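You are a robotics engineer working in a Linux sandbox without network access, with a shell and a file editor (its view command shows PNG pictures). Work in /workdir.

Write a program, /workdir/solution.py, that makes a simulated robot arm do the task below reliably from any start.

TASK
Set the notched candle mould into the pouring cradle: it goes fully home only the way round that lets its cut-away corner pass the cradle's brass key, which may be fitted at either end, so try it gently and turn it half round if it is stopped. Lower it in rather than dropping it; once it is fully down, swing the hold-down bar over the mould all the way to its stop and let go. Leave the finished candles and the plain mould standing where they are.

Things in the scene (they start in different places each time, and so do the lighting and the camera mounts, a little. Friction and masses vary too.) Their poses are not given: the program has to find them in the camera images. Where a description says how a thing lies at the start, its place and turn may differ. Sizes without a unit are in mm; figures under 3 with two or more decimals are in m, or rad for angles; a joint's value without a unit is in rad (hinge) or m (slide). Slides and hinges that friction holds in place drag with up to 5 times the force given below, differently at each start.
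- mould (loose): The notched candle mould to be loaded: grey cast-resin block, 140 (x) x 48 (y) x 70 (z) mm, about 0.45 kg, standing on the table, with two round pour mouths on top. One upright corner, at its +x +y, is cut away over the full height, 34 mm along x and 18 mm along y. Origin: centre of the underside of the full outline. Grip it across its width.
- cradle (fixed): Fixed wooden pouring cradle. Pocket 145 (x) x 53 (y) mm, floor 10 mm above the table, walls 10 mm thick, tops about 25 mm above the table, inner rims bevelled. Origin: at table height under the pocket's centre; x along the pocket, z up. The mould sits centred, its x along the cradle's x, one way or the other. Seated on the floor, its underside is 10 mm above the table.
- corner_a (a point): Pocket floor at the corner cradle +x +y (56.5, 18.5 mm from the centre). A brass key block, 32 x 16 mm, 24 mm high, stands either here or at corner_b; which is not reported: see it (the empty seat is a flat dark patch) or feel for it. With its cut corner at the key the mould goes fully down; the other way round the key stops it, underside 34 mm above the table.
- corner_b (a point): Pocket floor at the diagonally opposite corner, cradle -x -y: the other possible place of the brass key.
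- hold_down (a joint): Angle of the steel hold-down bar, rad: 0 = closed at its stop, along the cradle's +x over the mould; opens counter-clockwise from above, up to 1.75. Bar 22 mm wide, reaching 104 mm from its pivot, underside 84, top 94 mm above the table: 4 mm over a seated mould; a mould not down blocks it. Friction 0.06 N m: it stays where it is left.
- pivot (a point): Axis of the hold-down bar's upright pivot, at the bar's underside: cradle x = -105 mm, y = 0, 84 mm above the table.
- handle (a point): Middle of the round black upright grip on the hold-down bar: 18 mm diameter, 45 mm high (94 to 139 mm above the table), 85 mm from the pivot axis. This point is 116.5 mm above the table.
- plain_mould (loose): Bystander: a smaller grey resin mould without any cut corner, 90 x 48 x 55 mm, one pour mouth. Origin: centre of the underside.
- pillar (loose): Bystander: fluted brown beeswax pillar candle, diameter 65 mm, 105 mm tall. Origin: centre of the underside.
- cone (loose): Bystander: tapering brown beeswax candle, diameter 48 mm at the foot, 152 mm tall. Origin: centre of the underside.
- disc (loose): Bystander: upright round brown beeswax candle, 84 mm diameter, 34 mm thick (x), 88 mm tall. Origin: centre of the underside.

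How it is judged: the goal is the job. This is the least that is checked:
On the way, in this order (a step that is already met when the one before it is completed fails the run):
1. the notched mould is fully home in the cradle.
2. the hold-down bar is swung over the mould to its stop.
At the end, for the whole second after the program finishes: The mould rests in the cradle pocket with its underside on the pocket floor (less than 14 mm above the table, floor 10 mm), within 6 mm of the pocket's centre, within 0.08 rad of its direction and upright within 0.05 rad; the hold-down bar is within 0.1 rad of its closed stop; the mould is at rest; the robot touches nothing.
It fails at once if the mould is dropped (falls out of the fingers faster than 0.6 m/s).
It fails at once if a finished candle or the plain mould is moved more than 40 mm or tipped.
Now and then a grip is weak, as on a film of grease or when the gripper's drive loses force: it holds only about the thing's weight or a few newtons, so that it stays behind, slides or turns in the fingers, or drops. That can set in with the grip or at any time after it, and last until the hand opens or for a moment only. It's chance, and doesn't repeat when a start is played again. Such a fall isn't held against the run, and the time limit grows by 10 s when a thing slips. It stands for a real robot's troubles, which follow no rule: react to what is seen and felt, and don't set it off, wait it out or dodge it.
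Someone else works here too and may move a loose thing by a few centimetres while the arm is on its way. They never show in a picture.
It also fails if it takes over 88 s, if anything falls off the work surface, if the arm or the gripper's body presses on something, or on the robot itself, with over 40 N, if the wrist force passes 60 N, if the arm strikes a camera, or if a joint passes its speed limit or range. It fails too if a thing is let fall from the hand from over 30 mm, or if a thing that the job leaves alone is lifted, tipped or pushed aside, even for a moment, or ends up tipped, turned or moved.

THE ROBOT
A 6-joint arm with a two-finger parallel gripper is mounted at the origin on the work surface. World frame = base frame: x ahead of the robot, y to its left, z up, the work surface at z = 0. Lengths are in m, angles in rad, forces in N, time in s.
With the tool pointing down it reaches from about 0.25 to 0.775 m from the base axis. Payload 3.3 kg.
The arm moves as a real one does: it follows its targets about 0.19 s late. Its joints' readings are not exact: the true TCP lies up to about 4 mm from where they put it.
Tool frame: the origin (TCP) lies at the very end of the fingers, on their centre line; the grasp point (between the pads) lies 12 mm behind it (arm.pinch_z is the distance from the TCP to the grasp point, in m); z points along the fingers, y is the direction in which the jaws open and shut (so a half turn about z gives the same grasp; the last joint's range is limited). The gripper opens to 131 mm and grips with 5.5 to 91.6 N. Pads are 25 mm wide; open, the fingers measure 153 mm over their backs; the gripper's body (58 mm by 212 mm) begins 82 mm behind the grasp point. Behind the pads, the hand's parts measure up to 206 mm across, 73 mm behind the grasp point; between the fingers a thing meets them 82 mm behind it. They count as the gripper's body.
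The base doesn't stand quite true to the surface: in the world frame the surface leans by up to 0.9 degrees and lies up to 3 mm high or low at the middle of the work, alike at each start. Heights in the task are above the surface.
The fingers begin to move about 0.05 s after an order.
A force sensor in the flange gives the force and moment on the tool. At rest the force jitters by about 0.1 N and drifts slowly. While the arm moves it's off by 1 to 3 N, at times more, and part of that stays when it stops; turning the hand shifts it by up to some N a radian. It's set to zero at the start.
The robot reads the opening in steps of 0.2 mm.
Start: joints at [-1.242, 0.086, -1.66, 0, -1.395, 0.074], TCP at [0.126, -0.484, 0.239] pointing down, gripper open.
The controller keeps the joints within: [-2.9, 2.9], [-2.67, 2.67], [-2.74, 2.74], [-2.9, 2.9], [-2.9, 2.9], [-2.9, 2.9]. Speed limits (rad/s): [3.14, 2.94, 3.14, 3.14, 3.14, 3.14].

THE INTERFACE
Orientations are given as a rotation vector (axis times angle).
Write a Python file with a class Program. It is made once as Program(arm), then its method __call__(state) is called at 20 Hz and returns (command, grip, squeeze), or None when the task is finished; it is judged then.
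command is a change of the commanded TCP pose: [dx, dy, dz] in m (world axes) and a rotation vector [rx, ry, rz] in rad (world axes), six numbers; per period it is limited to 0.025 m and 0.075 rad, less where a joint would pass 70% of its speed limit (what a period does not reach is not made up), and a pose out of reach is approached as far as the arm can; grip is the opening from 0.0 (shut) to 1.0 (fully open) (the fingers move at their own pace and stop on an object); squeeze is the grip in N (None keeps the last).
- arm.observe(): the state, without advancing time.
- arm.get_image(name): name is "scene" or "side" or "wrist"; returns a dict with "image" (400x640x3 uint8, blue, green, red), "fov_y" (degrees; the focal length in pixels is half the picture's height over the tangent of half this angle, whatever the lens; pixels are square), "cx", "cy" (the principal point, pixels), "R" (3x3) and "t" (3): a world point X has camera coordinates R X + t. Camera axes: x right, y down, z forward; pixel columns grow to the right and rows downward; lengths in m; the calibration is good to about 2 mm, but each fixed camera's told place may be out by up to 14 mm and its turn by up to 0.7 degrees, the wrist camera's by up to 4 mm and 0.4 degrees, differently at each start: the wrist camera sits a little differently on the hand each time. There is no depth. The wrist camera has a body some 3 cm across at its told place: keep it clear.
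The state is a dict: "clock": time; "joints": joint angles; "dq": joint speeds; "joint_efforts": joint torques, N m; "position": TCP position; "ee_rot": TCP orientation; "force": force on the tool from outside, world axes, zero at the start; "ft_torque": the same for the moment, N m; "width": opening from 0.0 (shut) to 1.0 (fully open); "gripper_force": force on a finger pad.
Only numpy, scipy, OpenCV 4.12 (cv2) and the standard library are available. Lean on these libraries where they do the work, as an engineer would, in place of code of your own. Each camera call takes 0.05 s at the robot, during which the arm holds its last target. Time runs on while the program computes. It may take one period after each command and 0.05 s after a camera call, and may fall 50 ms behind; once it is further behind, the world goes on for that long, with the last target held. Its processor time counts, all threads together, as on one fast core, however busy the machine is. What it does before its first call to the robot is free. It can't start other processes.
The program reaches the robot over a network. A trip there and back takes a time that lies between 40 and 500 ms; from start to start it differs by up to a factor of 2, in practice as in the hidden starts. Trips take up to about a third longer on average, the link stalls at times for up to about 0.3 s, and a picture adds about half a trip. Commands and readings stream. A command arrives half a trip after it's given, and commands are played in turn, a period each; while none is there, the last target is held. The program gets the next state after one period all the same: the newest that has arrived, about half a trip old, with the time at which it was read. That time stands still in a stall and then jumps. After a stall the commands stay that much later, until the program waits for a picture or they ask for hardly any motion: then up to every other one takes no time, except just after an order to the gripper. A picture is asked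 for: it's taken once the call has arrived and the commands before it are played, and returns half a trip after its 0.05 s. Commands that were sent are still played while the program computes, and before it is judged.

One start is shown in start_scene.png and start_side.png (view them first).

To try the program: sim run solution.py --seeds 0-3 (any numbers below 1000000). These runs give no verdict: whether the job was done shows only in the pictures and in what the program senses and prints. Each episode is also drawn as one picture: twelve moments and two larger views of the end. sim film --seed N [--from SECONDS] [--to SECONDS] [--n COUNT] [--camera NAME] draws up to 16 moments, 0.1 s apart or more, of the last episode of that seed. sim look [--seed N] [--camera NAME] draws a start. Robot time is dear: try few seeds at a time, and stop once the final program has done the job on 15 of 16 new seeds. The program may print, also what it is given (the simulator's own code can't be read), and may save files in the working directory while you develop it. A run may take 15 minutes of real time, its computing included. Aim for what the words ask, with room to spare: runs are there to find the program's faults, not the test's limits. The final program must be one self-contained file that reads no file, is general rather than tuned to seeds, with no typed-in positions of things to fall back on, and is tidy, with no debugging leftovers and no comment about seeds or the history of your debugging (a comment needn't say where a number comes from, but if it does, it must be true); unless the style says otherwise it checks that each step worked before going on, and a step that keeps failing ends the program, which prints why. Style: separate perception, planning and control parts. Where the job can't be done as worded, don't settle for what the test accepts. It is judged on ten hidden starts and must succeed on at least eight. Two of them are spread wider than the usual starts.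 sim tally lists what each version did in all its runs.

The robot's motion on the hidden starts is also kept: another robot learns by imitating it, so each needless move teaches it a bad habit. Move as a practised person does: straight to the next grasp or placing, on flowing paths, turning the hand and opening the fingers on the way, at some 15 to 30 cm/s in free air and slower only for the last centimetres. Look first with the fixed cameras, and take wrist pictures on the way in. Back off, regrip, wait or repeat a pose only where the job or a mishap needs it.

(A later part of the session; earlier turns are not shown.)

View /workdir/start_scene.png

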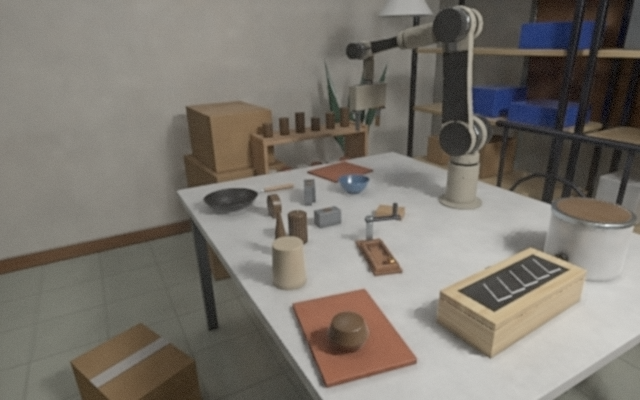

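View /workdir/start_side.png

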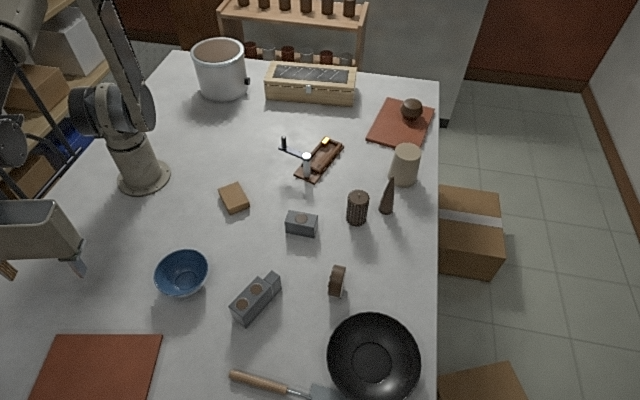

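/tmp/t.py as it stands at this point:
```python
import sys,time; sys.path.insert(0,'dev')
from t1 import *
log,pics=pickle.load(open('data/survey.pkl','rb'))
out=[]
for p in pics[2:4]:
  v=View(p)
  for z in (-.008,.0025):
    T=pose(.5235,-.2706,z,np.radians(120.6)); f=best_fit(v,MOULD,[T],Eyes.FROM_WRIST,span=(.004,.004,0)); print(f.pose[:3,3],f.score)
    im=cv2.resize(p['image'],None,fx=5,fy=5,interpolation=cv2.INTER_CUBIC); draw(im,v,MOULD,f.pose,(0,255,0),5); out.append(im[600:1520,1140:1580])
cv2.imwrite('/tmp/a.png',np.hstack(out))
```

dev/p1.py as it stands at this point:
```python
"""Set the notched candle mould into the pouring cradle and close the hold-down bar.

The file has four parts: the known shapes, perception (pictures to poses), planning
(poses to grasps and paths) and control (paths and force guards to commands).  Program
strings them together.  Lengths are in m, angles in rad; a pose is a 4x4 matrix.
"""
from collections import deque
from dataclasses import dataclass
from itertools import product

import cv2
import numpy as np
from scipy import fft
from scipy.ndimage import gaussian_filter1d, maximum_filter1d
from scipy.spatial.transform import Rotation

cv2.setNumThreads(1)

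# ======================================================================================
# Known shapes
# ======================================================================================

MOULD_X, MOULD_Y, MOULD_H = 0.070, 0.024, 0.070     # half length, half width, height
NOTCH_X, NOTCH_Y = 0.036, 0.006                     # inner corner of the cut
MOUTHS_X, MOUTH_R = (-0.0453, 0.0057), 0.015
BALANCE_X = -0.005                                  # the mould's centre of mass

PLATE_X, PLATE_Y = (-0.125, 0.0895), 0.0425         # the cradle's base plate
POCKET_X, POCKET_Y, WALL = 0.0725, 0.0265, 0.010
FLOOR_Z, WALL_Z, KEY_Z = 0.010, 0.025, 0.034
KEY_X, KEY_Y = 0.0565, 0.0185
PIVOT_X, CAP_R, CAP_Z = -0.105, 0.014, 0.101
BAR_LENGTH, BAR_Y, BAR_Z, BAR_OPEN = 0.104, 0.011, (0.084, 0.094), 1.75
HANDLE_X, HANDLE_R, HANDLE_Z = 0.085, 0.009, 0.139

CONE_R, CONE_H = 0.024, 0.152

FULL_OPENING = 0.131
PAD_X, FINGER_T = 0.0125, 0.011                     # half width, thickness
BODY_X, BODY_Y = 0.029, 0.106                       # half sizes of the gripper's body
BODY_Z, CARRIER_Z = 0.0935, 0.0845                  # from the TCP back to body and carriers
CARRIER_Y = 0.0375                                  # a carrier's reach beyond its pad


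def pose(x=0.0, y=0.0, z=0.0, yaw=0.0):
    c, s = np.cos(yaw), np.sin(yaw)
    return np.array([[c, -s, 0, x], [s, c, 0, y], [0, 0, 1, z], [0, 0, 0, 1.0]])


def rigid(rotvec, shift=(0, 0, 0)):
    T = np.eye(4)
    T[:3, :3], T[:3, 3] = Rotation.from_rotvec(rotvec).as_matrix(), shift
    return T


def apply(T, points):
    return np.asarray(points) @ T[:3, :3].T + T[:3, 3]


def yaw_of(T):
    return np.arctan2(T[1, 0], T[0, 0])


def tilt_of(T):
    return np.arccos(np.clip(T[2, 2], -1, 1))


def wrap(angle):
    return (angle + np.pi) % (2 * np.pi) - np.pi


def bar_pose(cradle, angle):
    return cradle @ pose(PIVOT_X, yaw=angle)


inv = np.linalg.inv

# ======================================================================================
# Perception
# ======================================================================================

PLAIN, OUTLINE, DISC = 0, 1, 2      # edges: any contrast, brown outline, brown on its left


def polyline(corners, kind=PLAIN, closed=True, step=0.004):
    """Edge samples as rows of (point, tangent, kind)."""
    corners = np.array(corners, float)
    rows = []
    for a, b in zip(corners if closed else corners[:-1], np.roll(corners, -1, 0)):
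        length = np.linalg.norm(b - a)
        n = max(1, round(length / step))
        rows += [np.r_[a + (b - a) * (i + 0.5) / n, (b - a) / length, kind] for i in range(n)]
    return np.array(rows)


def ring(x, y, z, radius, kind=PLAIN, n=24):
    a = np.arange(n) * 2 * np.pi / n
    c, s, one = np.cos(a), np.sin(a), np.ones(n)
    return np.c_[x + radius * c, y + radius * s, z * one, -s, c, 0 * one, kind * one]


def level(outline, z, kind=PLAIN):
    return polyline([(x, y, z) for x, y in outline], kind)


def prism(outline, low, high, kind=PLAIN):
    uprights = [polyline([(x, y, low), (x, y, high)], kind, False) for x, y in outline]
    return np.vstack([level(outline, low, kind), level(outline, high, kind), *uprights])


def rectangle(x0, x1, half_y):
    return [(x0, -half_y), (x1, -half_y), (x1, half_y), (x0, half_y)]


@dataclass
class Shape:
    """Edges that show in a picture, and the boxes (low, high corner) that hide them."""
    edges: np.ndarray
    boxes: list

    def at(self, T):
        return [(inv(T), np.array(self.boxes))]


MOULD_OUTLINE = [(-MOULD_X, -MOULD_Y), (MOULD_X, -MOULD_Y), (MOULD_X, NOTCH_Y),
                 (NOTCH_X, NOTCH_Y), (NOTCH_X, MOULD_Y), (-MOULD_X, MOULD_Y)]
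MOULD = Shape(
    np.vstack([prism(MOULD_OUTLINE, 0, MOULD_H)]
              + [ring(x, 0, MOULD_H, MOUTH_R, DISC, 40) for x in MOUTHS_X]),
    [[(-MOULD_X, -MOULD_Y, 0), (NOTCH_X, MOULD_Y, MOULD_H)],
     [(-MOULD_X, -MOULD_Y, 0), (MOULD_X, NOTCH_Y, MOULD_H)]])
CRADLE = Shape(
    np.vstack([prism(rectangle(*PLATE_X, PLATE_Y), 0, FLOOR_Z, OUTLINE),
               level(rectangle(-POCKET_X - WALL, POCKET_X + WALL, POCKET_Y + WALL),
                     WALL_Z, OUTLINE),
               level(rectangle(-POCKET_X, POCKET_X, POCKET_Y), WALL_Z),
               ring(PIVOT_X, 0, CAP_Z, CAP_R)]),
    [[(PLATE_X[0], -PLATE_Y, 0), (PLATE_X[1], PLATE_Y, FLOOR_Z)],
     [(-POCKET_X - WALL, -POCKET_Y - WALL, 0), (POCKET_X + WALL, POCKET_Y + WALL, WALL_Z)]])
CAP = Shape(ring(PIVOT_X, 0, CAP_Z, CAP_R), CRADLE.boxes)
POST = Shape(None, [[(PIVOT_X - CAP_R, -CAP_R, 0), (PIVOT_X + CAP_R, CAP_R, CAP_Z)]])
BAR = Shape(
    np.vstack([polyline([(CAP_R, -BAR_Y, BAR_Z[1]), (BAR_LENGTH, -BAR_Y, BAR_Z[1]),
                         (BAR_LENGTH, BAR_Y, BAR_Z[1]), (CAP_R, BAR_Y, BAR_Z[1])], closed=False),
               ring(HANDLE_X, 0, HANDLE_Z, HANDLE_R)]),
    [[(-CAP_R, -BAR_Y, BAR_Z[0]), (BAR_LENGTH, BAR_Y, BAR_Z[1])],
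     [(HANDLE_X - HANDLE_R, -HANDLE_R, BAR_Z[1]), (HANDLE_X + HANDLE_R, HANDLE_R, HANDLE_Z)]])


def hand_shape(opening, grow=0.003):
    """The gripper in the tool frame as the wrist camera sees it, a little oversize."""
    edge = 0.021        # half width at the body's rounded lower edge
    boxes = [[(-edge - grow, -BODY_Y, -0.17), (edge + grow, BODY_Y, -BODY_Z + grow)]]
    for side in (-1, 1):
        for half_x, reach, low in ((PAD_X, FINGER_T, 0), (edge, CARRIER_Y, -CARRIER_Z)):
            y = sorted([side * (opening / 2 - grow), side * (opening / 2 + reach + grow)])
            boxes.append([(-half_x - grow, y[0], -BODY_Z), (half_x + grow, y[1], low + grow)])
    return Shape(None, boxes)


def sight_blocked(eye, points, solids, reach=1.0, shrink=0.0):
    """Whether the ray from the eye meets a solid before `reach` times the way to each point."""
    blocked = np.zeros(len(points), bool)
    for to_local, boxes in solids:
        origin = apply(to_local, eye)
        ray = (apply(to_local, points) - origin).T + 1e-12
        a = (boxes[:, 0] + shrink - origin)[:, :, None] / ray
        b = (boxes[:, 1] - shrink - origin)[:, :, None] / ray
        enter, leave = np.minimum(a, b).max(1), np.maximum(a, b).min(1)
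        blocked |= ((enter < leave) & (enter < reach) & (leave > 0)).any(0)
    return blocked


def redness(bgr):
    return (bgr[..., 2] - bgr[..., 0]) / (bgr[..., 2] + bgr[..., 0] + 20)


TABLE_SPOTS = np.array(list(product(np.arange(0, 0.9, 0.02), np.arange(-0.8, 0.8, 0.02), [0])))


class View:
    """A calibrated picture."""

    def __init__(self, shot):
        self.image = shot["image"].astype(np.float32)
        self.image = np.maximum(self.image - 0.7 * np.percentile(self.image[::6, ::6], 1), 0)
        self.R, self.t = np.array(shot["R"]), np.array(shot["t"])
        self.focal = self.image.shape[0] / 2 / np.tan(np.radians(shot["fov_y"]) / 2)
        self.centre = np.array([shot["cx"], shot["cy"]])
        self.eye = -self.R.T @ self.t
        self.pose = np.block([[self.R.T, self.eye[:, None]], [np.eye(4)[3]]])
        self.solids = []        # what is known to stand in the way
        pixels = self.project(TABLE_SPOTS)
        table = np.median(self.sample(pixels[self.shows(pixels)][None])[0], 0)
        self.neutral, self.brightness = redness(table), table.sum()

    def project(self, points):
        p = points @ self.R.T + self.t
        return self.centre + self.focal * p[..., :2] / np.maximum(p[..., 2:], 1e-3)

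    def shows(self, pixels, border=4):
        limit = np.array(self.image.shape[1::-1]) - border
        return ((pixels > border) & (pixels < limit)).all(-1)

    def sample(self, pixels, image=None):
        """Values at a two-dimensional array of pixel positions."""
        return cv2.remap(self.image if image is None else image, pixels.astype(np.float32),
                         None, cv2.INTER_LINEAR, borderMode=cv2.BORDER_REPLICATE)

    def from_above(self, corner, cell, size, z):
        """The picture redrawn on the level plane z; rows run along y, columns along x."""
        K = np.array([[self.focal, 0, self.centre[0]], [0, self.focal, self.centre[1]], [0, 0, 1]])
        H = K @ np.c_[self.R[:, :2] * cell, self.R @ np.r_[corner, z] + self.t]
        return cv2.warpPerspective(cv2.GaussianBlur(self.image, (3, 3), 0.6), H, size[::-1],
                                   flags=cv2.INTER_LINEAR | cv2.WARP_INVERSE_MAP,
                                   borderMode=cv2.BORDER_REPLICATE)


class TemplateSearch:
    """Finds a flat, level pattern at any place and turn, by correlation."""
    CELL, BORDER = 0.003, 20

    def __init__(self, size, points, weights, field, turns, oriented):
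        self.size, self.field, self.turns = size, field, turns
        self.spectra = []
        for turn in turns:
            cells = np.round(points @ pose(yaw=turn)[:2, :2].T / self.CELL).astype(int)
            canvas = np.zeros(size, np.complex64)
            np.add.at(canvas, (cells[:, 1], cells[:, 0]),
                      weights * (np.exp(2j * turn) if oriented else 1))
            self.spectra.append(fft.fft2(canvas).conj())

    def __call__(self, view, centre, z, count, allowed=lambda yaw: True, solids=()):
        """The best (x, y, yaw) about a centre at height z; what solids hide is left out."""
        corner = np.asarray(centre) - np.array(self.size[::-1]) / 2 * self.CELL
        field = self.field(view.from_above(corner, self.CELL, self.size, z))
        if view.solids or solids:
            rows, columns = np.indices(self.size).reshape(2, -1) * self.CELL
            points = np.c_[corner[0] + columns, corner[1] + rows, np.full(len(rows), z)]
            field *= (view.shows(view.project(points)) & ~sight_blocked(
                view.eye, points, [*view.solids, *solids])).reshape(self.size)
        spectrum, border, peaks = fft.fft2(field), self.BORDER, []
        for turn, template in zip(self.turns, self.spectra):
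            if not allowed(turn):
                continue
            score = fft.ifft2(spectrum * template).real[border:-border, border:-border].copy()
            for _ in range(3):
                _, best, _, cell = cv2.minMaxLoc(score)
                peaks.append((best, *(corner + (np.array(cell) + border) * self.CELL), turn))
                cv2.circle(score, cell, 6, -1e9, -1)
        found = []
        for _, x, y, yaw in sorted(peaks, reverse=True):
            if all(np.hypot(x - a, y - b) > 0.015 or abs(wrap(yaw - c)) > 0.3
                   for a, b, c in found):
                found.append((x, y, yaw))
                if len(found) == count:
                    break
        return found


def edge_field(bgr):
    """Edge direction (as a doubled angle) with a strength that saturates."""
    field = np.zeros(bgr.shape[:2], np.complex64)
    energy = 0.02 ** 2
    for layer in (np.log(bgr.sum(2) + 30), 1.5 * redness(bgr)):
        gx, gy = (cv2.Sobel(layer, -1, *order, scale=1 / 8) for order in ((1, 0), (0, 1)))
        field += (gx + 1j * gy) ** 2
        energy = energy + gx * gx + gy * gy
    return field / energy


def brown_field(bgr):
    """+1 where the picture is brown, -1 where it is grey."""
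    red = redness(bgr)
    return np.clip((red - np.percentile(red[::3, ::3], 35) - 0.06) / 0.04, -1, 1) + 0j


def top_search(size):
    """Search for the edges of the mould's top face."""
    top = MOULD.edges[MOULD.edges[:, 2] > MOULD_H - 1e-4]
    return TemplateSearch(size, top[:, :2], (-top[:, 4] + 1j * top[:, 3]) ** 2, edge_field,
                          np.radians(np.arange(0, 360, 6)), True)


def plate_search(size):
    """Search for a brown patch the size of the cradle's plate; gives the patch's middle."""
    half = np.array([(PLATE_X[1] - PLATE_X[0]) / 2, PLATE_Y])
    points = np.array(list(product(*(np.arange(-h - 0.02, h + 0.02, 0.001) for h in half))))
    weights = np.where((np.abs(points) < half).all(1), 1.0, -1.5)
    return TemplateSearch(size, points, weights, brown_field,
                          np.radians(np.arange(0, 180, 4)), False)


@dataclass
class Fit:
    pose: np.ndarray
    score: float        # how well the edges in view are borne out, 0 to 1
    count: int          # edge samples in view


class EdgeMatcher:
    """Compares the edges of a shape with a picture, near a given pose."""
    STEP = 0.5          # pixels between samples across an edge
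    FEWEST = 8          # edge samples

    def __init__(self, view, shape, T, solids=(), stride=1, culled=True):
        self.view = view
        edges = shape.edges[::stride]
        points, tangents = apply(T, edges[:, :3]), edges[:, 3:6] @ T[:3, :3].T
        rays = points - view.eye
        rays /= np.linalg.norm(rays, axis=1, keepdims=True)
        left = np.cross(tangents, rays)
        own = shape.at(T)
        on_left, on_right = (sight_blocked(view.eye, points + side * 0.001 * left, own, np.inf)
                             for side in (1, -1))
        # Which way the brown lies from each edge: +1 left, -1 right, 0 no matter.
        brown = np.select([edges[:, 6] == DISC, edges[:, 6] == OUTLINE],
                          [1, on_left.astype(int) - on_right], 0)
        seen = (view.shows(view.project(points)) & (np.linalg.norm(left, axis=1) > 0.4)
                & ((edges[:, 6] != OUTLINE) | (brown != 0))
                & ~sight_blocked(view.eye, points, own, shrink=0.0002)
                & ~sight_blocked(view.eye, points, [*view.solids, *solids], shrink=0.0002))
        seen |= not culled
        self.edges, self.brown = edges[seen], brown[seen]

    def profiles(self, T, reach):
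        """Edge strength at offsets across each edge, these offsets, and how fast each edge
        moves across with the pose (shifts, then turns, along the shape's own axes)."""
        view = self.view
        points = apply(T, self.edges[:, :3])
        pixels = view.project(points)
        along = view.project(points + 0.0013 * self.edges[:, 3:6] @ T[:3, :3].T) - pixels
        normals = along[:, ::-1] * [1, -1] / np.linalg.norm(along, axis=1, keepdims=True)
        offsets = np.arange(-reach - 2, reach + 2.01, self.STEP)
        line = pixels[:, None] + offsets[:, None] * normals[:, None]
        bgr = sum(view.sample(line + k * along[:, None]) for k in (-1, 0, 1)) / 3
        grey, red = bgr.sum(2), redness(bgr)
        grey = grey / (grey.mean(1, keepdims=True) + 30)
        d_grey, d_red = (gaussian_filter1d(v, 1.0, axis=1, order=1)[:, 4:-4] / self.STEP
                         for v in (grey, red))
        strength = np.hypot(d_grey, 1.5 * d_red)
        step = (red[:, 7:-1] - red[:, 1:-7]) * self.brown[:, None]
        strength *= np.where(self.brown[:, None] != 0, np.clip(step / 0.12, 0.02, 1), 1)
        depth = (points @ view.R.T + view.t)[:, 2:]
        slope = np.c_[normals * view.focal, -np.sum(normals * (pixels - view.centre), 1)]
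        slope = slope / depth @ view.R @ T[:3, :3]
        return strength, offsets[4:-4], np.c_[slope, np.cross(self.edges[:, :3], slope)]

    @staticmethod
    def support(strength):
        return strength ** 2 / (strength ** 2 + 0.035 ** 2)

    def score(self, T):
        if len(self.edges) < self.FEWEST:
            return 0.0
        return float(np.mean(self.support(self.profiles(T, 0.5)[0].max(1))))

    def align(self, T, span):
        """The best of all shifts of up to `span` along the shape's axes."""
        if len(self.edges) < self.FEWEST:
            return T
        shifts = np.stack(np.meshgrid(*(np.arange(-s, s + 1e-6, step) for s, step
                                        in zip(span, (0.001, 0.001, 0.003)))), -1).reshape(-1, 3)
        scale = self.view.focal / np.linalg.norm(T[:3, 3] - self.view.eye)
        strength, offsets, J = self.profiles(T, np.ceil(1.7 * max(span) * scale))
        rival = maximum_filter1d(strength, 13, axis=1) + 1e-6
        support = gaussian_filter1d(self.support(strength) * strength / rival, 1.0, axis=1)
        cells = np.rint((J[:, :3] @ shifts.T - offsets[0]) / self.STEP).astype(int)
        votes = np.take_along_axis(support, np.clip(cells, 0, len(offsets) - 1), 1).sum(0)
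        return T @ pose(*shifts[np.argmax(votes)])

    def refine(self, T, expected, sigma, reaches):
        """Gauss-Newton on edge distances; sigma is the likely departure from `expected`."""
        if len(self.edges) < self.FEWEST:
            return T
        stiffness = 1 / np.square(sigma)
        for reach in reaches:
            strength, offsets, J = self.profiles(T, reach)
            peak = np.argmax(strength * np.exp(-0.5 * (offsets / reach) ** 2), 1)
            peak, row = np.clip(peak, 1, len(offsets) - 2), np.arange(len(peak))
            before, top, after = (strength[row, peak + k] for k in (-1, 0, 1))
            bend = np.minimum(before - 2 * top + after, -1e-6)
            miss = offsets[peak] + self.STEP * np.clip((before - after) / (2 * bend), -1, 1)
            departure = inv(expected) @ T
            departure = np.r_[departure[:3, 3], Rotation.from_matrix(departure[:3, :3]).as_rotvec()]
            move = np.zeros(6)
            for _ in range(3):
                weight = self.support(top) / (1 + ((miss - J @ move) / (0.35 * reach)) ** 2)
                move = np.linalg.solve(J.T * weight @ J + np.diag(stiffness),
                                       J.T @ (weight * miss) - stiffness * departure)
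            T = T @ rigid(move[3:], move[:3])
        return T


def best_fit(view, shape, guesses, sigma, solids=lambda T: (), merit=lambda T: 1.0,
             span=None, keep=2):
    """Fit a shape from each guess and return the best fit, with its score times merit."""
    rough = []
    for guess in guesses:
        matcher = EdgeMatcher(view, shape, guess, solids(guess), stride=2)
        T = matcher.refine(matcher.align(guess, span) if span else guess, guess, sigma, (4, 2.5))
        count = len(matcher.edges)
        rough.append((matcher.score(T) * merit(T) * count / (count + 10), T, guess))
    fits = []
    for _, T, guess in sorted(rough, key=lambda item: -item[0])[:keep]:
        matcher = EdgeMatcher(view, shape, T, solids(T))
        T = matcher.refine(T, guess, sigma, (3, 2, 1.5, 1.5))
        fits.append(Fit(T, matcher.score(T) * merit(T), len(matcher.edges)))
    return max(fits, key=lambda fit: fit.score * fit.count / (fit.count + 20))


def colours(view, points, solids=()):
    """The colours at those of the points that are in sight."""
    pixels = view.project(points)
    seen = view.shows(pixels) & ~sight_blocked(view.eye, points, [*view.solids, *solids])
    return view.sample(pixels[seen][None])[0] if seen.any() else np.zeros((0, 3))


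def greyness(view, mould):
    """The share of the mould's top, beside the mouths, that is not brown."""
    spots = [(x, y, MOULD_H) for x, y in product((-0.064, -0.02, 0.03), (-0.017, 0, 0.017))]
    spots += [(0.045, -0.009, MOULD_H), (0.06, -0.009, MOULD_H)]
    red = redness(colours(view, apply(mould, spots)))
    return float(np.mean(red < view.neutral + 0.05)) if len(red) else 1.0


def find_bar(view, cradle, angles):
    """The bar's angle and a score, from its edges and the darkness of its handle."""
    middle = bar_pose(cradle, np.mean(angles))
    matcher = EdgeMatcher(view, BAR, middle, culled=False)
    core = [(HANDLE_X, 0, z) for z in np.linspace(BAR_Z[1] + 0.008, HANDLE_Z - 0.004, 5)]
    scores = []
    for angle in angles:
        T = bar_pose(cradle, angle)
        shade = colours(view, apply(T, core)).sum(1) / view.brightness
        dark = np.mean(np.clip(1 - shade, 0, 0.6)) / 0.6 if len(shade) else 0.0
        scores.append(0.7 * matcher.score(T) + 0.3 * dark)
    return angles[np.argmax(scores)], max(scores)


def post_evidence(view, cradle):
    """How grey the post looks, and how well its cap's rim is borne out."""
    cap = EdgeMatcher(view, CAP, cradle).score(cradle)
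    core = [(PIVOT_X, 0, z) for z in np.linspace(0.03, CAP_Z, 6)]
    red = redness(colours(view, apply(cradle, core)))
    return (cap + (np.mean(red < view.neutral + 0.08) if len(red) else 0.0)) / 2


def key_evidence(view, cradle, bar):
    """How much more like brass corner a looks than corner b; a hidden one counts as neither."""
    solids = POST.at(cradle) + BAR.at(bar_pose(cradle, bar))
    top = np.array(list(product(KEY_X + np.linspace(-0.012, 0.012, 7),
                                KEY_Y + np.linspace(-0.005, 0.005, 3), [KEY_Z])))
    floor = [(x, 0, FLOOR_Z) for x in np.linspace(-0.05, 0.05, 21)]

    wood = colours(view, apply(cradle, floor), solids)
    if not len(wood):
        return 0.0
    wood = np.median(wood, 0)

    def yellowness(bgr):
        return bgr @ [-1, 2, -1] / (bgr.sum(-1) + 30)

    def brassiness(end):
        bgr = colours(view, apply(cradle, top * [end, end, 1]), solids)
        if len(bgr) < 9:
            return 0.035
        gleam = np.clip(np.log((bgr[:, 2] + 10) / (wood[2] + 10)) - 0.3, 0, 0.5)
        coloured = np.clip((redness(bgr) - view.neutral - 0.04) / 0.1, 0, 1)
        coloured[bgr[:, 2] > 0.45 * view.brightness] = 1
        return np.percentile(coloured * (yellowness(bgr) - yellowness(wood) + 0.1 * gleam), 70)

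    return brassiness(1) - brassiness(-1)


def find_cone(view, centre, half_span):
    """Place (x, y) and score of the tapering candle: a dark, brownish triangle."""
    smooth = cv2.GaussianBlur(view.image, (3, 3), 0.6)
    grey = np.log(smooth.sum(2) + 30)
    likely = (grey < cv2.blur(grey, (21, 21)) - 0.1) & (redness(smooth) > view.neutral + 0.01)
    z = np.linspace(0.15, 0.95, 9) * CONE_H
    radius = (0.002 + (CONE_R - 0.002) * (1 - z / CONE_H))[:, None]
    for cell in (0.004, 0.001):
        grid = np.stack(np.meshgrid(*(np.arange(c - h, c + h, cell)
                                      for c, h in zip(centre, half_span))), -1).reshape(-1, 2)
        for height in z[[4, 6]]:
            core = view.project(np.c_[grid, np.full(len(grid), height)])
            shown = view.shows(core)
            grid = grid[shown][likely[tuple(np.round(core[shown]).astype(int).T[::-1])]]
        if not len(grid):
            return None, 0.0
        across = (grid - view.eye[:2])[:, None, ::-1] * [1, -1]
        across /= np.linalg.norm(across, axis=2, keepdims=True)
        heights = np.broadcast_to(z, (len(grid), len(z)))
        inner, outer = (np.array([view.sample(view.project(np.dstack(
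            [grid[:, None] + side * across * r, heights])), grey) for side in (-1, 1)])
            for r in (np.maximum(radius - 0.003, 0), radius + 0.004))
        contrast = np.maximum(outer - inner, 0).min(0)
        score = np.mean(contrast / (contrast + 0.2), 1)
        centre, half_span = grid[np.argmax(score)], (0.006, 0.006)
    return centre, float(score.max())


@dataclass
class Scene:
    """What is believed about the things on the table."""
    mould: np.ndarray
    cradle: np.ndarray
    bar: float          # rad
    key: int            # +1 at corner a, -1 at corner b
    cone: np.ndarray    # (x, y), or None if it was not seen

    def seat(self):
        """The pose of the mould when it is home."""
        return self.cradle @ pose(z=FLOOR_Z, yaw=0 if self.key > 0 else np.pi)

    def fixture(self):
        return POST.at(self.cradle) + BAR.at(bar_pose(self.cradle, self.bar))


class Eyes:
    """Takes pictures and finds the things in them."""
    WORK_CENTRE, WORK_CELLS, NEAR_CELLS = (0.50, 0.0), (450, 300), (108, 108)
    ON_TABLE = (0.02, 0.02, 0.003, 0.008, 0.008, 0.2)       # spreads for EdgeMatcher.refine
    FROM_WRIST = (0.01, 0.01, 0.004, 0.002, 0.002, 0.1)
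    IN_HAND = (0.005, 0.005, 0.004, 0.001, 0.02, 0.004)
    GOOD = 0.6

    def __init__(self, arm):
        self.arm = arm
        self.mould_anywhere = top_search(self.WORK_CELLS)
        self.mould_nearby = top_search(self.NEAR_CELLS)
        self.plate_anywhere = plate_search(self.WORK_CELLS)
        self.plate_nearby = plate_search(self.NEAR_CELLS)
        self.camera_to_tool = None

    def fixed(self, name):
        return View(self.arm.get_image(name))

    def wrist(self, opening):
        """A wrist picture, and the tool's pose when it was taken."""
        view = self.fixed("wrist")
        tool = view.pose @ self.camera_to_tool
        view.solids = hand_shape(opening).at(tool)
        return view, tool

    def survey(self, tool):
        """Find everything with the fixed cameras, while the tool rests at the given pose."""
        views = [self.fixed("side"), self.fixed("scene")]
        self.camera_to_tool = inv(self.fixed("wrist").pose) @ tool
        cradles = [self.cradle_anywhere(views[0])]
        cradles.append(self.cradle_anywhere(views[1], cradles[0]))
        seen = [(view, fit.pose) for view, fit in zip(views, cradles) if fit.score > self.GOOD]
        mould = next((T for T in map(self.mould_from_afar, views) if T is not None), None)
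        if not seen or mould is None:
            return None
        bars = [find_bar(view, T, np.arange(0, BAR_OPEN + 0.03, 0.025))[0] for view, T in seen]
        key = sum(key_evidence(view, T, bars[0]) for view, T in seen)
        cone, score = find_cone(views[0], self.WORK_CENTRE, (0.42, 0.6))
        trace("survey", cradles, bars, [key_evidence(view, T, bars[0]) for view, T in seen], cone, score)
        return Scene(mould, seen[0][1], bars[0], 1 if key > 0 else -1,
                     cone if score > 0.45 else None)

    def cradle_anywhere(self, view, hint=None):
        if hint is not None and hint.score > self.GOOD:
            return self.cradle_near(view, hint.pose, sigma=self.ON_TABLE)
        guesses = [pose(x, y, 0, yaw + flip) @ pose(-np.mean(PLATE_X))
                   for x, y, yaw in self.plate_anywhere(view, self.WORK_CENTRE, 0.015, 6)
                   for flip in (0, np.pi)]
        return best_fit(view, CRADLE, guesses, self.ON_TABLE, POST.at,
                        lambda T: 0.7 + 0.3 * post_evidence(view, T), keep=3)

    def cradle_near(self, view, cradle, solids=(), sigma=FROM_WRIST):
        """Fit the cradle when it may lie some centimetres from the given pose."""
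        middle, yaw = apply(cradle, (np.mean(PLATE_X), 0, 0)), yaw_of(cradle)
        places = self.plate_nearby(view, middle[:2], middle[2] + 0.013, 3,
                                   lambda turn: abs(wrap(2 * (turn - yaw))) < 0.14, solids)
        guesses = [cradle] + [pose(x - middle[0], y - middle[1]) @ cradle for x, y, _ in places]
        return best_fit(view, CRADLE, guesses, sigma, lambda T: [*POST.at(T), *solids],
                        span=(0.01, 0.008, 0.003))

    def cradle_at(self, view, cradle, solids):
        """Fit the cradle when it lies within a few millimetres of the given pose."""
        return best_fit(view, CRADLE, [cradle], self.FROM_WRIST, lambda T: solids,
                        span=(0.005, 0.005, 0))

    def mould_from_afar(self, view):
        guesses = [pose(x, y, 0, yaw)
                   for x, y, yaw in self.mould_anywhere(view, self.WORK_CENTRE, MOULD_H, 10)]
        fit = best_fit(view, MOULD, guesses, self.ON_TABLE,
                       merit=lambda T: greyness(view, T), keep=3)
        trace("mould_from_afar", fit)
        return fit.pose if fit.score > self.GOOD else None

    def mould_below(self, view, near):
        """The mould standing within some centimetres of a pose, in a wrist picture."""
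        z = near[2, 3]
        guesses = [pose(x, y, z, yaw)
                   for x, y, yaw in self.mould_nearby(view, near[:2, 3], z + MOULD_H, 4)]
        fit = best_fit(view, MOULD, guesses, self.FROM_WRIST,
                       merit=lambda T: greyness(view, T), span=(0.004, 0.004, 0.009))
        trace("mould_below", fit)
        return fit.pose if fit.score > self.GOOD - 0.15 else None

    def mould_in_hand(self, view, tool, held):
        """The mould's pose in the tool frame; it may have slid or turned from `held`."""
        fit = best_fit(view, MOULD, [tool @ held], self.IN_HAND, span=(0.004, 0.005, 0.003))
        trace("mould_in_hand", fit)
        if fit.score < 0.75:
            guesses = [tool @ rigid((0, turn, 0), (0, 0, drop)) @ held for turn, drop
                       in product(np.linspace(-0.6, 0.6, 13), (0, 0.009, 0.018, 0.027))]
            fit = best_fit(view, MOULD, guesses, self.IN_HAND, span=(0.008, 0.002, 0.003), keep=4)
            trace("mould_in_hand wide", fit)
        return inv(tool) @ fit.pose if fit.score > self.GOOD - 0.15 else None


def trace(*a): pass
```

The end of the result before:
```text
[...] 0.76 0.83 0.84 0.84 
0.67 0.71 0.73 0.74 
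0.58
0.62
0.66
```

```bash
cd /workdir; python3 - <<'E'
s=open('dev/p1.py').read()
s=s[:s.index('def trace(*a)')]
s=s.replace("self.IN_HAND, span=(0.004, 0.005, 0.003))","self.IN_HAND, span=(0.004, 0.005, 0.006))")
s=s.rstrip()+'''

    def loaded_cradle(self, view, scene, angles):
        """The bar's angle, and the mould's pose from its seat; each None if not seen."""
        seated = MOULD.at(scene.seat())
        cradle = best_fit(view, CRADLE, [scene.cradle], self.FROM_WRIST,
                          lambda T: scene.fixture() + seated, span=(0.008, 0.008, 0.003))
        cradle = cradle.pose if cradle.score > self.GOOD and cradle.count > 30 else scene.cradle
        angle, score = find_bar(view, cradle, angles)
        seen = replace(scene, cradle=cradle, bar=angle)
        mould = best_fit(view, MOULD, [seen.seat()], self.FROM_WRIST, lambda T: CRADLE.at(cradle)
                         + seen.fixture(), span=(0.004, 0.004, 0.003))
        trace("loaded", cradle, angle, score, mould, inv(seen.seat()) @ mould.pose)
        if mould.count < 60:
            return (angle if score > 0.4 else None), None
        return (angle if score > 0.4 else None), replace(mould, pose=inv(seen.seat()) @ mould.pose)


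# ======================================================================================
# Planning
#
# The hand is planned as (x, y, z, yaw, pitch).  Its yaw is that of the tool's x axis,
# towards the wrist camera, and is never wrapped, so that it tells where the last joint is.
# ======================================================================================

FLIP = rigid((np.pi, 0, 0))
CRUISE, TURN_RATE, ACCELERATION, PERIOD = 0.28, 1.35, 0.7, 0.05
ABOVE_CLUTTER = 0.130       # higher than anything in the way but the cone and the handle
ABOVE_ALL = 0.175


def tool_pose(hand):
    return pose(*hand[:4]) @ rigid((0, hand[4], 0)) @ FLIP


def raised(hand, z):
    return np.r_[hand[:2], z, hand[3:]]


def bezier(*points, n=25):
    layers = np.repeat(np.array(points, float)[:, None], n, 1)
    t = np.linspace(0, 1, n)[:, None]
    while len(layers) > 1:
        layers = layers[:-1] * (1 - t) + layers[1:] * t
    return layers[0]


def with_turn(path, start, goal, free):
    """The path with the whole turn from start to goal spread over the steps marked free."""
    progress = np.r_[0, np.cumsum((np.linalg.norm(np.diff(path[:, :3], axis=0), axis=1) + 1e-6)
                                  * free[1:])]
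    progress = gaussian_filter1d(progress / progress[-1], 2, mode="nearest")
    progress = (progress - progress[0]) / (progress[-1] - progress[0])
    return np.c_[path[:, :3], start[3:] + progress[:, None] * (goal[3:] - start[3:])]


def arch(start, goal, leave_z, top_z, enter_z):
    """Straight up to leave_z, over in a rounded arch at top_z, straight down from enter_z."""
    top_z = max(top_z, start[2], goal[2])
    leave_z, enter_z = max(leave_z, start[2]), max(enter_z, goal[2])
    way = goal - start
    corner = way * min(0.5, 0.07 / (np.linalg.norm(way[:2]) + 1e-9))
    path = np.vstack([
        bezier(start, raised(start, leave_z)),
        bezier(raised(start, leave_z), raised(start, top_z), raised(start + corner, top_z)),
        bezier(raised(start + corner, top_z), raised(goal - corner, top_z)),
        bezier(raised(goal - corner, top_z), raised(goal, top_z), raised(goal, enter_z)),
        bezier(raised(goal, enter_z), goal)])
    return with_turn(path, start, goal, np.abs(np.arange(len(path)) - 60) < 26)


def swoop(start, goal):
    """From free air in one curve that comes down on to the goal from above."""
    top_z = max(start[2], goal[2] + min(0.05, 0.3 * np.linalg.norm(goal[:2] - start[:2])))
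    path = bezier(start, raised((start + goal) / 2, top_z), raised(goal, top_z), goal, n=60)
    return with_turn(path, start, goal, np.arange(len(path)) < 56)


def funnel(start, goal, aligned_z):
    """Down to the goal, coming into line with it by the height aligned_z."""
    aligned_z = np.clip(aligned_z, goal[2], start[2])
    return np.vstack([bezier(start, raised(goal, 0.7 * start[2] + 0.3 * aligned_z),
                             raised(goal, aligned_z)), bezier(raised(goal, aligned_z), goal)])


def timed(path, start_speed, speed, end_speed):
    """Targets one period apart along a path, within the limits of speed and acceleration."""
    step = np.diff(path, axis=0)
    length = np.linalg.norm([np.linalg.norm(step[:, :3], axis=1),
                             np.linalg.norm(step[:, 3:], axis=1) * CRUISE / TURN_RATE], 4, axis=0)
    along = np.r_[0, np.cumsum(length + 1e-9)]
    s = np.linspace(0, along[-1], 150)
    path, ds = np.array([np.interp(s, along, axis) for axis in path.T]).T, s[1]
    bend = np.linalg.norm(gaussian_filter1d(np.diff(path[:, :3], 2, axis=0), 3, axis=0), axis=1)
    limit = np.minimum(speed, np.r_[start_speed, np.maximum(ds / np.sqrt(bend + 1e-12), 0.06),
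                                    end_speed])
    gain = 2 * ACCELERATION * np.abs(s[:, None] - s)
    v = np.sqrt((limit ** 2 + gain).min(1))
    t = np.r_[0, np.cumsum(2 * ds / (v[1:] + v[:-1]))]
    ticks = np.linspace(0, t[-1], max(1, int(np.ceil(t[-1] / PERIOD))) + 1)[1:]
    return np.array([np.interp(ticks, t, axis) for axis in path.T]).T


class Planner:
    """Chooses grasps and paths that suit the wrist's range and keep clear of tall things."""
    WRIST_RANGE = 2.75
    MARGIN = 0.02

    def __init__(self, hand, last_joint):
        self.wrist_offset = last_joint - np.arctan2(hand[1], hand[0]) + hand[3]

    def wound(self, hand, near_yaw):
        """The same hand pose with the yaw nearest to near_yaw that the wrist allows, or None."""
        straight = np.arctan2(hand[1], hand[0]) + self.wrist_offset
        yaws = straight + wrap(hand[3] - straight) + 2 * np.pi * np.array([-1, 0, 1])
        yaws = yaws[np.abs(yaws - straight) < self.WRIST_RANGE]
        if not len(yaws):
            return None
        return np.r_[hand[:3], yaws[np.argmin(np.abs(yaws - near_yaw))], hand[4]]

    def hand_for(self, mould, held, near_yaw):
        """The hand that puts the mould, held as given in the tool frame, at the given pose."""
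        x_axis = (mould @ inv(held))[:3, 0]
        hand = np.r_[0, 0, 0, np.arctan2(x_axis[1], x_axis[0]), -np.arcsin(x_axis[2])]
        hand[:3] = mould[:3, 3] - apply(tool_pose(hand), held[:3, 3])
        return self.wound(hand, near_yaw)

    @staticmethod
    def clearance(scene, hands, half_x, half_y, underside):
        """Least gap between tall things and a box that the hand carries at these poses."""
        columns = [(*apply(scene.cradle, (PIVOT_X, 0, 0))[:2], CAP_R, CAP_Z),
                   (*apply(bar_pose(scene.cradle, scene.bar), (HANDLE_X, 0, 0))[:2],
                    HANDLE_R, HANDLE_Z)]
        if scene.cone is not None:
            columns += [(*scene.cone, 0.003, CONE_H), (*scene.cone, 0.009, 0.8 * CONE_H)]
        x, y, radius, top = np.array(columns).T
        hands = np.atleast_2d(hands)[:, :, None]
        local = (x - hands[:, 0] + 1j * (y - hands[:, 1])) * np.exp(-1j * hands[:, 3])
        aside = np.hypot(np.maximum(np.abs(local.real) - half_x, 0),
                         np.maximum(np.abs(local.imag) - half_y, 0)) - radius
        return np.maximum(aside, hands[:, 2] + underside - scene.cradle[2, 3] - top).min()

    def grasp(self, scene, hand):
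        """The hand at the best grasp across the mould's width, and the mould in the tool frame."""
        options = []
        for flip, shift, depth in product((0, np.pi), np.arange(-0.04, 0.021, 0.01), (0.032, 0.02)):
            x = BALANCE_X + shift
            held = inv(pose(x, 0, MOULD_H - depth, flip) @ FLIP)
            pick = self.hand_for(pose(*scene.mould[:3, 3], yaw_of(scene.mould)), held, hand[3])
            place = None if pick is None else self.hand_for(scene.seat(), held, pick[3])
            if place is None or x * np.cos(flip) < -0.02:       # the camera must see past the end
                continue
            gap = self.clearance(scene, [pick, place], BODY_X, BODY_Y, CARRIER_Z)
            turning = abs(pick[3] - hand[3]) + 1.5 * abs(place[3] - pick[3])
            cost = (1500 * max(self.MARGIN - gap, 0) + 100 * abs(shift) - 150 * depth + turning)
            options.append((cost, gap, pick, held))
        if not options:
            raise GiveUp("the wrist cannot turn far enough for any grasp")
        _, gap, pick, held = min(options, key=lambda option: option[0])
        if gap < 0.003:
            raise GiveUp("no grasp keeps the hand clear of the things beside the mould")
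        return pick, held

    def carry(self, scene, start, goal, hang):
        """The lower arch if it is clear, for a load that reaches `hang` below the TCP."""
        base = scene.cradle[2, 3] + hang
        for top in (ABOVE_CLUTTER + 0.012, ABOVE_ALL):
            path = arch(start, goal, base + 0.085, base + top, base + 0.095)
            if self.clearance(scene, path[30:70], MOULD_X + 0.02, MOULD_Y, -hang) > self.MARGIN:
                break
        return path

    def on_handle(self, scene, angles, flip, near_yaw):
        """Hand poses on the handle at these bar angles, the pads facing along the swing."""
        hands = []
        for angle in angles:
            bar = bar_pose(scene.cradle, angle)
            hand = self.wound(np.r_[apply(bar, (HANDLE_X, 0, HANDLE_Z - 0.028)),
                                    yaw_of(bar) + flip, 0], near_yaw)
            if hand is None:
                return None
            hands.append(hand)
            near_yaw = hand[3]
        return np.array(hands)

    def swing(self, scene, hand, end):
        """The swing of the bar, if possible with the wrist camera on the pivot's side."""
        angles = np.linspace(scene.bar, end, 40)
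        for flip in (np.pi, 0):
            path = self.on_handle(scene, angles, flip, hand[3])
            if path is not None:
                return path
        raise GiveUp("the wrist cannot follow the bar")


# ======================================================================================
# Control
#
# Motions are generators that yield one command a period.
# ======================================================================================

class Mishap(Exception):
    """A step went wrong, and can be tried again."""


class GiveUp(Exception):
    """The job cannot go on."""


class Motion:
    """Keeps the commanded hand pose and moves it along paths, watching grip and force."""
    HOLDING = (0.042, 0.056)        # openings with the mould between the pads

    def __init__(self, state):
        self.forces = deque(maxlen=4)
        self.sense(state)
        self.hand = np.r_[state["position"], yaw_of(self.tool), 0.0]
        self.rotation = self.tool[:3, :3]
        self.grip, self.squeeze, self.speed = FULL_OPENING, 40.0, 0.0
        self.loaded = False

    def sense(self, state):
        self.state = state
        self.tool = rigid(state["ee_rot"], state["position"])
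        self.position, self.force = np.array(state["position"]), np.array(state["force"])
        self.opening = state["width"] * FULL_OPENING
        self.forces.append(self.force)

    def steady_force(self):
        return np.median(self.forces, 0)

    def tick(self, hand):
        rotation = tool_pose(hand)[:3, :3]
        turn = Rotation.from_matrix(rotation @ self.rotation.T).as_rotvec()
        command = np.r_[hand[:3] - self.hand[:3], turn]
        self.hand, self.rotation = np.array(hand), rotation
        yield command, self.grip / FULL_OPENING, self.squeeze
        if self.loaded and self.opening < self.HOLDING[0]:
            self.loaded, self.speed = False, 0.0
            raise Mishap("the mould slipped out of the fingers")

    def follow(self, path, speed=CRUISE, end_speed=0.0):
        for hand in timed(np.vstack([self.hand, path]), self.speed, speed, end_speed):
            yield from self.tick(hand)
        self.speed = end_speed

    def wait(self, done, timeout):
        """Hold still until done() or for timeout seconds; returns done()."""
        self.speed, end = 0.0, self.state["clock"] + timeout
        while not done() and self.state["clock"] < end:
            yield from self.tick(self.hand)
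        return done()

    def arrive(self, within=0.002):
        return (yield from self.wait(
            lambda: np.linalg.norm(self.position - self.hand[:3]) < within, 0.9))

    def press(self, direction, distance, zero, limit, speed, lead):
        """Creep on until the force against the motion exceeds `zero` by `limit`; returns
        whether it did.  The target never leads the arm by more than `lead`, which bounds
        the push however late the readings come."""
        start, gone, self.speed = self.hand.copy(), 0.0, 0.0
        end = self.state["clock"] + 1.5 + 4 * distance / speed

        def stopped():
            return (zero - self.force) @ direction > limit

        while not stopped() and self.state["clock"] < end:
            reached = (self.position - start[:3]) @ direction
            if reached > distance - 0.0015:
                break
            gone = max(gone, min(gone + speed * PERIOD, reached + lead, distance))
            yield from self.tick(start + np.r_[direction * gone, 0, 0])
        return stopped()

    def ease(self, direction):
        """Take the target back to where the arm was stopped."""
        ahead = max((self.hand[:3] - self.position) @ direction - 0.0005, 0)
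        yield from self.tick(self.hand - np.r_[direction * ahead, 0, 0])

    def close(self, squeeze):
        """Shut the fingers; returns the opening at which they stopped."""
        self.grip, self.squeeze = 0.0, squeeze
        yield from self.wait(lambda: self.state["gripper_force"] > 0.6 * squeeze
                             or self.opening < 0.004, 1.2)
        return self.opening

    def release(self, opening):
        """Open the fingers, and wait until they have begun to move."""
        self.loaded, self.grip, before = False, opening, self.opening
        if not (yield from self.wait(
                lambda: self.opening > min(before + 0.002, opening - 0.003), 1.5)):
            raise GiveUp("the fingers do not open")


# ======================================================================================
# The job
# ======================================================================================

DOWN = np.array([0, 0, -1.0])


class Program:
    MOULD_OPENING, HANDLE_OPENING = 0.072, 0.044
    TRIES = 4

    def __init__(self, arm):
        self.eyes = Eyes(arm)
        self.motion = self.planner = self.scene = self.steps = None
        self.held = None        # the mould's pose in the tool frame, as the wrist camera sees it

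    def __call__(self, state):
        if self.steps is None:
            self.motion = Motion(state)
            self.planner = Planner(self.motion.hand, state["joints"][5])
            self.steps = self.job()
        self.motion.sense(state)
        try:
            return next(self.steps, None)
        except GiveUp as reason:
            print(f"Stopped: {reason}.")
            return None

    def job(self):
        for _ in range(self.TRIES):
            self.scene = self.eyes.survey(self.motion.tool)
            if self.scene:
                break
        else:
            raise GiveUp("the fixed cameras do not show the mould and the cradle")
        trace("scene", self.scene.mould, self.scene.cradle, self.scene.bar, self.scene.key)
        yield from self.persist(self.load, self.find_again)
        yield from self.persist(self.close_bar, self.leave_handle)
        print("The mould is home and the bar is at its stop.")

    def persist(self, step, recover):
        for attempt in range(1, self.TRIES + 1):
            try:
                return (yield from step())
            except Mishap as mishap:
                print(f"{self.motion.state['clock']:.1f} s: {mishap}.")
                yield from recover()
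                if attempt == self.TRIES:
                    raise GiveUp(f"{mishap}, after {attempt} tries") from None

    def look(self):
        return self.eyes.wrist(self.motion.opening)

    # ---- picking -------------------------------------------------------------------

    def load(self):
        yield from self.pick()
        yield from self.place()

    def pick(self):
        motion, scene = self.motion, self.scene
        motion.grip = self.MOULD_OPENING
        pick, held = self.planner.grasp(scene, motion.hand)
        yield from motion.follow(swoop(motion.hand, raised(pick, ABOVE_ALL)), end_speed=0.12)
        for height in (MOULD_H + 0.03, None):
            mould = self.eyes.mould_below(self.look()[0], scene.mould)
            if mould is None:
                raise Mishap("the mould is not where it was seen")
            scene.mould = mould
            pick, held = self.planner.grasp(scene, motion.hand)
            above = mould[2, 3] + MOULD_H + 0.012
            if height:
                yield from motion.follow(
                    funnel(motion.hand, raised(pick, mould[2, 3] + height), 0), end_speed=0.08)
            else:
                yield from motion.follow(funnel(motion.hand, pick, above), speed=0.12)
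        yield from motion.arrive(0.012)
        opening = yield from motion.close(40.0)
        if not motion.HOLDING[0] < opening < motion.HOLDING[1]:
            raise Mishap(f"the fingers shut to {opening * 1000:.0f} mm, not on the mould's width")
        self.held = inv(motion.tool) @ scene.mould
        self.held[1, 3] = 0
        motion.loaded = True

    def find_again(self):
        """Let go, rise clear and find where the mould now stands."""
        motion = self.motion
        yield from motion.release(self.MOULD_OPENING)
        yield from motion.follow([np.r_[motion.hand[:2], max(motion.hand[2], ABOVE_ALL),
                                        motion.hand[3], 0]])
        for name in ("side", "scene"):
            mould = self.eyes.mould_from_afar(self.eyes.fixed(name))
            if mould is not None:
                self.scene.mould = mould
                return
        raise GiveUp("the mould is not to be seen standing upright")

    # ---- placing -------------------------------------------------------------------

    def over_seat(self, height):
        """The hand that holds the mould in line with its seat, underside at this height."""
        hand = self.planner.hand_for(self.scene.seat() @ pose(z=height - FLOOR_Z), self.held,
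                                     self.motion.hand[3])
        if hand is None:
            raise GiveUp("the wrist cannot turn the mould into line with the cradle")
        return hand

    def off_seat(self, tool):
        """The held mould's pose as seen from its seat."""
        return inv(self.scene.seat()) @ tool @ self.held

    def sight(self, fit_cradle):
        """Measure the held mould and the cradle in one picture; returns the tool's pose
        then, or None if the cradle was not made out."""
        view, tool = self.look()
        held = self.eyes.mould_in_hand(view, tool, self.held)
        if held is None:
            raise GiveUp("the mould cannot be made out in the hand")
        self.held = held
        fit = fit_cradle(view, self.scene.cradle, MOULD.at(tool @ held) + self.scene.fixture())
        trace("sight", held, fit)
        if fit.score < self.eyes.GOOD or fit.count < 30:
            return None
        self.scene.cradle = fit.pose
        return tool

    def bring_over(self):
        """Carry the mould to just above the key, sighting the cradle on the way."""
        motion = self.motion
        goal = self.over_seat(KEY_Z + 0.012)
        path = self.planner.carry(self.scene, motion.hand, goal, self.held[2, 3])
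        yield from motion.follow(path[:84], end_speed=0.12)
        if self.sight(self.eyes.cradle_near) is None:
            yield from motion.follow([raised(goal, motion.hand[2])])
            if self.sight(self.eyes.cradle_near) is None:
                raise GiveUp("the cradle cannot be made out from above")
        yield from motion.follow(funnel(motion.hand, self.over_seat(KEY_Z + 0.012),
                                        self.over_seat(CAP_Z + 0.005)[2]), end_speed=0.03)
        self.sight(self.eyes.cradle_at)

    def lower(self):
        """Lower the mould gently until it is stopped; returns whether it is home."""
        motion = self.motion
        yield from motion.follow([self.over_seat(KEY_Z + 0.006)], 0.04, 0.02)
        zero = motion.steady_force()
        for height, speed, lead in ((WALL_Z - 0.003, 0.022, 0.0065), (FLOOR_Z - 0.002, 0.03, 0.009),
                                    (FLOOR_Z - 0.007, 0.01, 0.004)):
            if (yield from motion.press(DOWN, motion.hand[2] - self.over_seat(height)[2],
                                        zero, 4.0, speed, lead)):
                break
        trace("lowered", self.off_seat(motion.tool), motion.force - zero)
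        home = abs(self.off_seat(motion.tool)[2, 3]) < 0.005
        yield from motion.ease(DOWN)
        return home

    def place(self):
        motion = self.motion
        yield from self.bring_over()
        for _ in range(self.TRIES):
            if (yield from self.lower()):
                break
            tool = self.sight(self.eyes.cradle_at)
            off = self.off_seat(motion.tool if tool is None else tool)
            if off[2, 3] < 0.004:
                break
            if off[2, 3] > KEY_Z - FLOOR_Z - 0.004:
                print("The key stops the mould: turning it half round.")
                self.scene.key = -self.scene.key
                yield from self.bring_over()
            else:
                print("The mould has caught on the rim: lining it up again.")
                yield from motion.follow([raised(motion.hand, self.over_seat(KEY_Z + 0.006)[2])])
                yield from motion.arrive()
                self.sight(self.eyes.cradle_at)
        else:
            raise GiveUp("the mould does not go home either way round")
        # The pads centre the mould, so any sideways offset seen in the hand is the camera's.
        self.scene.cradle = pose(*-motion.tool[:3, 1] * self.held[1, 3]) @ self.scene.cradle
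        yield from motion.release(self.MOULD_OPENING - 0.008)

    # ---- the hold-down bar ---------------------------------------------------------

    def close_bar(self):
        motion, scene = self.motion, self.scene
        base = scene.cradle[2, 3]
        above = raised(self.planner.swing(scene, motion.hand, 0)[0], base + HANDLE_Z + 0.012)
        path = arch(motion.hand, above, base + 0.09, base + HANDLE_Z + 0.035, above[2])
        yield from motion.follow(path, end_speed=0.08)
        motion.grip = self.HANDLE_OPENING
        angle, mould = self.eyes.loaded_cradle(self.look()[0], scene,
                                               scene.bar + np.arange(-0.3, 0.3, 0.015))
        if mould and (mould.score < self.eyes.GOOD or np.abs(mould.pose[:3, 3]).max() > 0.006):
            raise GiveUp("the mould is not lying home in the cradle")
        if angle is None:
            raise Mishap("the bar is not where it was seen")
        scene.bar = angle
        swing = self.planner.swing(scene, motion.hand, 0.0)
        yield from motion.follow(funnel(motion.hand, swing[0], above[2] - 0.008), speed=0.12)
        yield from motion.arrive(0.012)
        opening = yield from motion.close(8.0)
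        if abs(opening - 2 * HANDLE_R) > 0.006:
            raise Mishap("the fingers missed the handle")

        yield from motion.follow(swing[:-3], end_speed=0.04)
        zero, onward = motion.steady_force(), -scene.cradle[:3, 1]
        yield from motion.follow(swing[-3:], 0.04, 0.01)
        felt = yield from motion.press(onward, 0.008, zero, 5.0, 0.02, 0.005)
        trace("swung", felt, motion.force - zero, apply(inv(scene.cradle), motion.position))
        yield from motion.ease(onward)
        scene.bar = 0.0
        yield from self.leave_handle()
        if scene.bar > 0.05:
            raise Mishap(f"the bar stands {scene.bar:.2f} rad short of its stop")

    def leave_handle(self):
        """Let go, rise clear of the handle and see where the bar stands."""
        motion, scene = self.motion, self.scene
        yield from motion.release(self.HANDLE_OPENING)
        clear = scene.cradle[2, 3] + HANDLE_Z + 0.025
        yield from motion.follow([raised(motion.hand, max(clear, motion.hand[2]))])
        angle, _ = self.eyes.loaded_cradle(self.look()[0], scene,
                                           np.arange(-0.06, BAR_OPEN + 0.03, 0.02))
        if angle is None:
            raise GiveUp("the bar cannot be made out")
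        scene.bar = angle


def trace(*a): pass
'''
s=s.replace("from dataclasses import dataclass","from dataclasses import dataclass, replace")
open('dev/main.py','w').write(s)
E
cat > dev/hook.py <<'E'


# ---- development logging
import pickle, time, os, traceback
LOG={'states':[], 'pics':[], 'trace':[]}
def _show(a):
    if isinstance(a,Fit): return f'Fit({_show(a.pose)} s={a.score:.2f} n={a.count})'
    if isinstance(a,np.ndarray) and a.shape==(4,4): return '<'+' '.join('%.1f'%v for v in np.r_[a[:3,3]*1000,Rotation.from_matrix(a[:3,:3]).as_euler('xyz',degrees=True)])+'>'
    if isinstance(a,(list,tuple)): return '['+', '.join(_show(b) for b in a)+']'
    if isinstance(a,np.ndarray): return str(a.round(4))
    if isinstance(a,(float,np.floating)): return '%.3f'%a
    return str(a)
def trace(*a):
    t=LOG['states'][-1]['clock'] if LOG['states'] else 0
    LOG['trace'].append((t,len(LOG['pics']),a)); print('%.1f'%t,*[_show(b) for b in a])
_P=Program
class _Arm:
    def __init__(s,a): s.a=a
    def get_image(s,n):
        d=s.a.get_image(n); LOG['pics'].append(dict(d,name=n,i=len(LOG['states'])-1)); return d
class Program(_P):
    def __init__(s,arm): super().__init__(_Arm(arm))
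    def __call__(s,st):
        LOG['states'].append(dict(st))
        try: c=super().__call__(st)
        except Exception: print(traceback.format_exc()); c=None
        LOG['states'][-1].update(cmd=s.motion.hand.copy(),grip=s.motion.grip,loaded=s.motion.loaded)
        if c is None:
            f='/workdir/data/r%d.pkl'%(time.time_ns()//1000%10**10); print(f); pickle.dump(LOG,open(f,'wb'))
        return c
E
cat > dev/go.sh <<'E'
cd /workdir; cat dev/main.py dev/hook.py $2 > dev/run.py; sim run dev/run.py --seeds $1
E
cat > /tmp/t.py <<'E'
import sys,time; sys.path.insert(0,'dev')
from main import *
np.set_printoptions(precision=3,suppress=True,linewidth=150)
a=np.array([.126,-.484,.238,-1.3,0]);b=np.array([.52,-.28,.175,0.3,0]);c=np.array([.53,.2,.08,-1.3,0])
for p in (swoop(a,b),arch(raised(b,.04),c,.125,.18,.135),arch(c,c+[0,0,0,np.pi,0],.125,.18,.135)[:84]):
    t0=time.process_time();q=timed(p,0,.28,.1);print(time.process_time()-t0,len(q)*.05);d=np.diff(np.vstack([p[0],q]),axis=0)*20
    print(np.c_[q[:,:4],np.linalg.norm(d[:,:3],axis=1),d[:,3]][::4])
E
python3 /tmp/t.py
```

```text
0.0003533399999999798 2.0500000000000003
[[ 0.127 -0.483  0.238 -1.296  0.034  0.073]
 [ 0.145 -0.474  0.238 -1.247  0.153  0.429]
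 [ 0.185 -0.453  0.238 -1.091  0.261  0.939]
 [ 0.232 -0.429  0.238 -0.903  0.261  0.943]
 [ 0.278 -0.405  0.237 -0.714  0.261  0.943]
 [ 0.324 -0.381  0.235 -0.526  0.261  0.943]
 [ 0.371 -0.357  0.233 -0.337  0.261  0.943]
 [ 0.417 -0.333  0.228 -0.149  0.261  0.943]
 [ 0.462 -0.31   0.219  0.04   0.261  0.943]
 [ 0.505 -0.288  0.201  0.225  0.239  0.868]
 [ 0.52  -0.28   0.175  0.3    0.118  0.033]]
0.00020151999999995507 2.95
[[ 0.52  -0.28   0.042  0.3    0.04   0.   ]
 [ 0.52  -0.28   0.061  0.3    0.153  0.   ]
 [ 0.52  -0.28   0.108  0.3    0.275  0.   ]
 [ 0.52  -0.271  0.158  0.292  0.228 -0.157]
 [ 0.521 -0.23   0.179  0.134  0.259 -0.913]
 [ 0.522 -0.182  0.18  -0.038  0.268 -0.768]
 [ 0.523 -0.13   0.18  -0.215  0.259 -0.91 ]
 [ 0.524 -0.078  0.18  -0.398  0.259 -0.913]
 [ 0.525 -0.027  0.18  -0.581  0.259 -0.913]
 [ 0.526  0.025  0.18  -0.763  0.259 -0.913]
 [ 0.527  0.077  0.18  -0.945  0.26  -0.901]
 [ 0.529  0.13   0.18  -1.103  0.265 -0.675]
 [ 0.529  0.175  0.173 -1.286  0.252 -0.731]
 [ 0.53   0.2    0.139 -1.3    0.231  0.   ]
 [ 0.53   0.2    0.093 -1.3    0.183  0.   ]]
0.00019285000000002217 2.7
[[ 0.53   0.2    0.082 -1.3    0.039  0.   ]
 [ 0.53   0.2    0.101 -1.3    0.153  0.   ]
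 [ 0.53   0.2    0.146 -1.294  0.232  0.11 ]
 [ 0.53   0.2    0.159 -1.072  0.033  1.326]
 [ 0.53   0.2    0.163 -0.805  0.017  1.331]
 [ 0.53   0.2    0.166 -0.539  0.014  1.331]
 [ 0.53   0.2    0.168 -0.273  0.013  1.331]
 [ 0.53   0.2    0.171 -0.007  0.013  1.331]
 [ 0.53   0.2    0.173  0.259  0.012  1.331]
 [ 0.53   0.2    0.176  0.525  0.012  1.331]
 [ 0.53   0.2    0.178  0.792  0.012  1.331]
 [ 0.53   0.2    0.18   1.058  0.004  1.331]
 [ 0.53   0.2    0.177  1.324  0.013  1.324]
 [ 0.53   0.2    0.175  1.517  0.008  0.714]]
```

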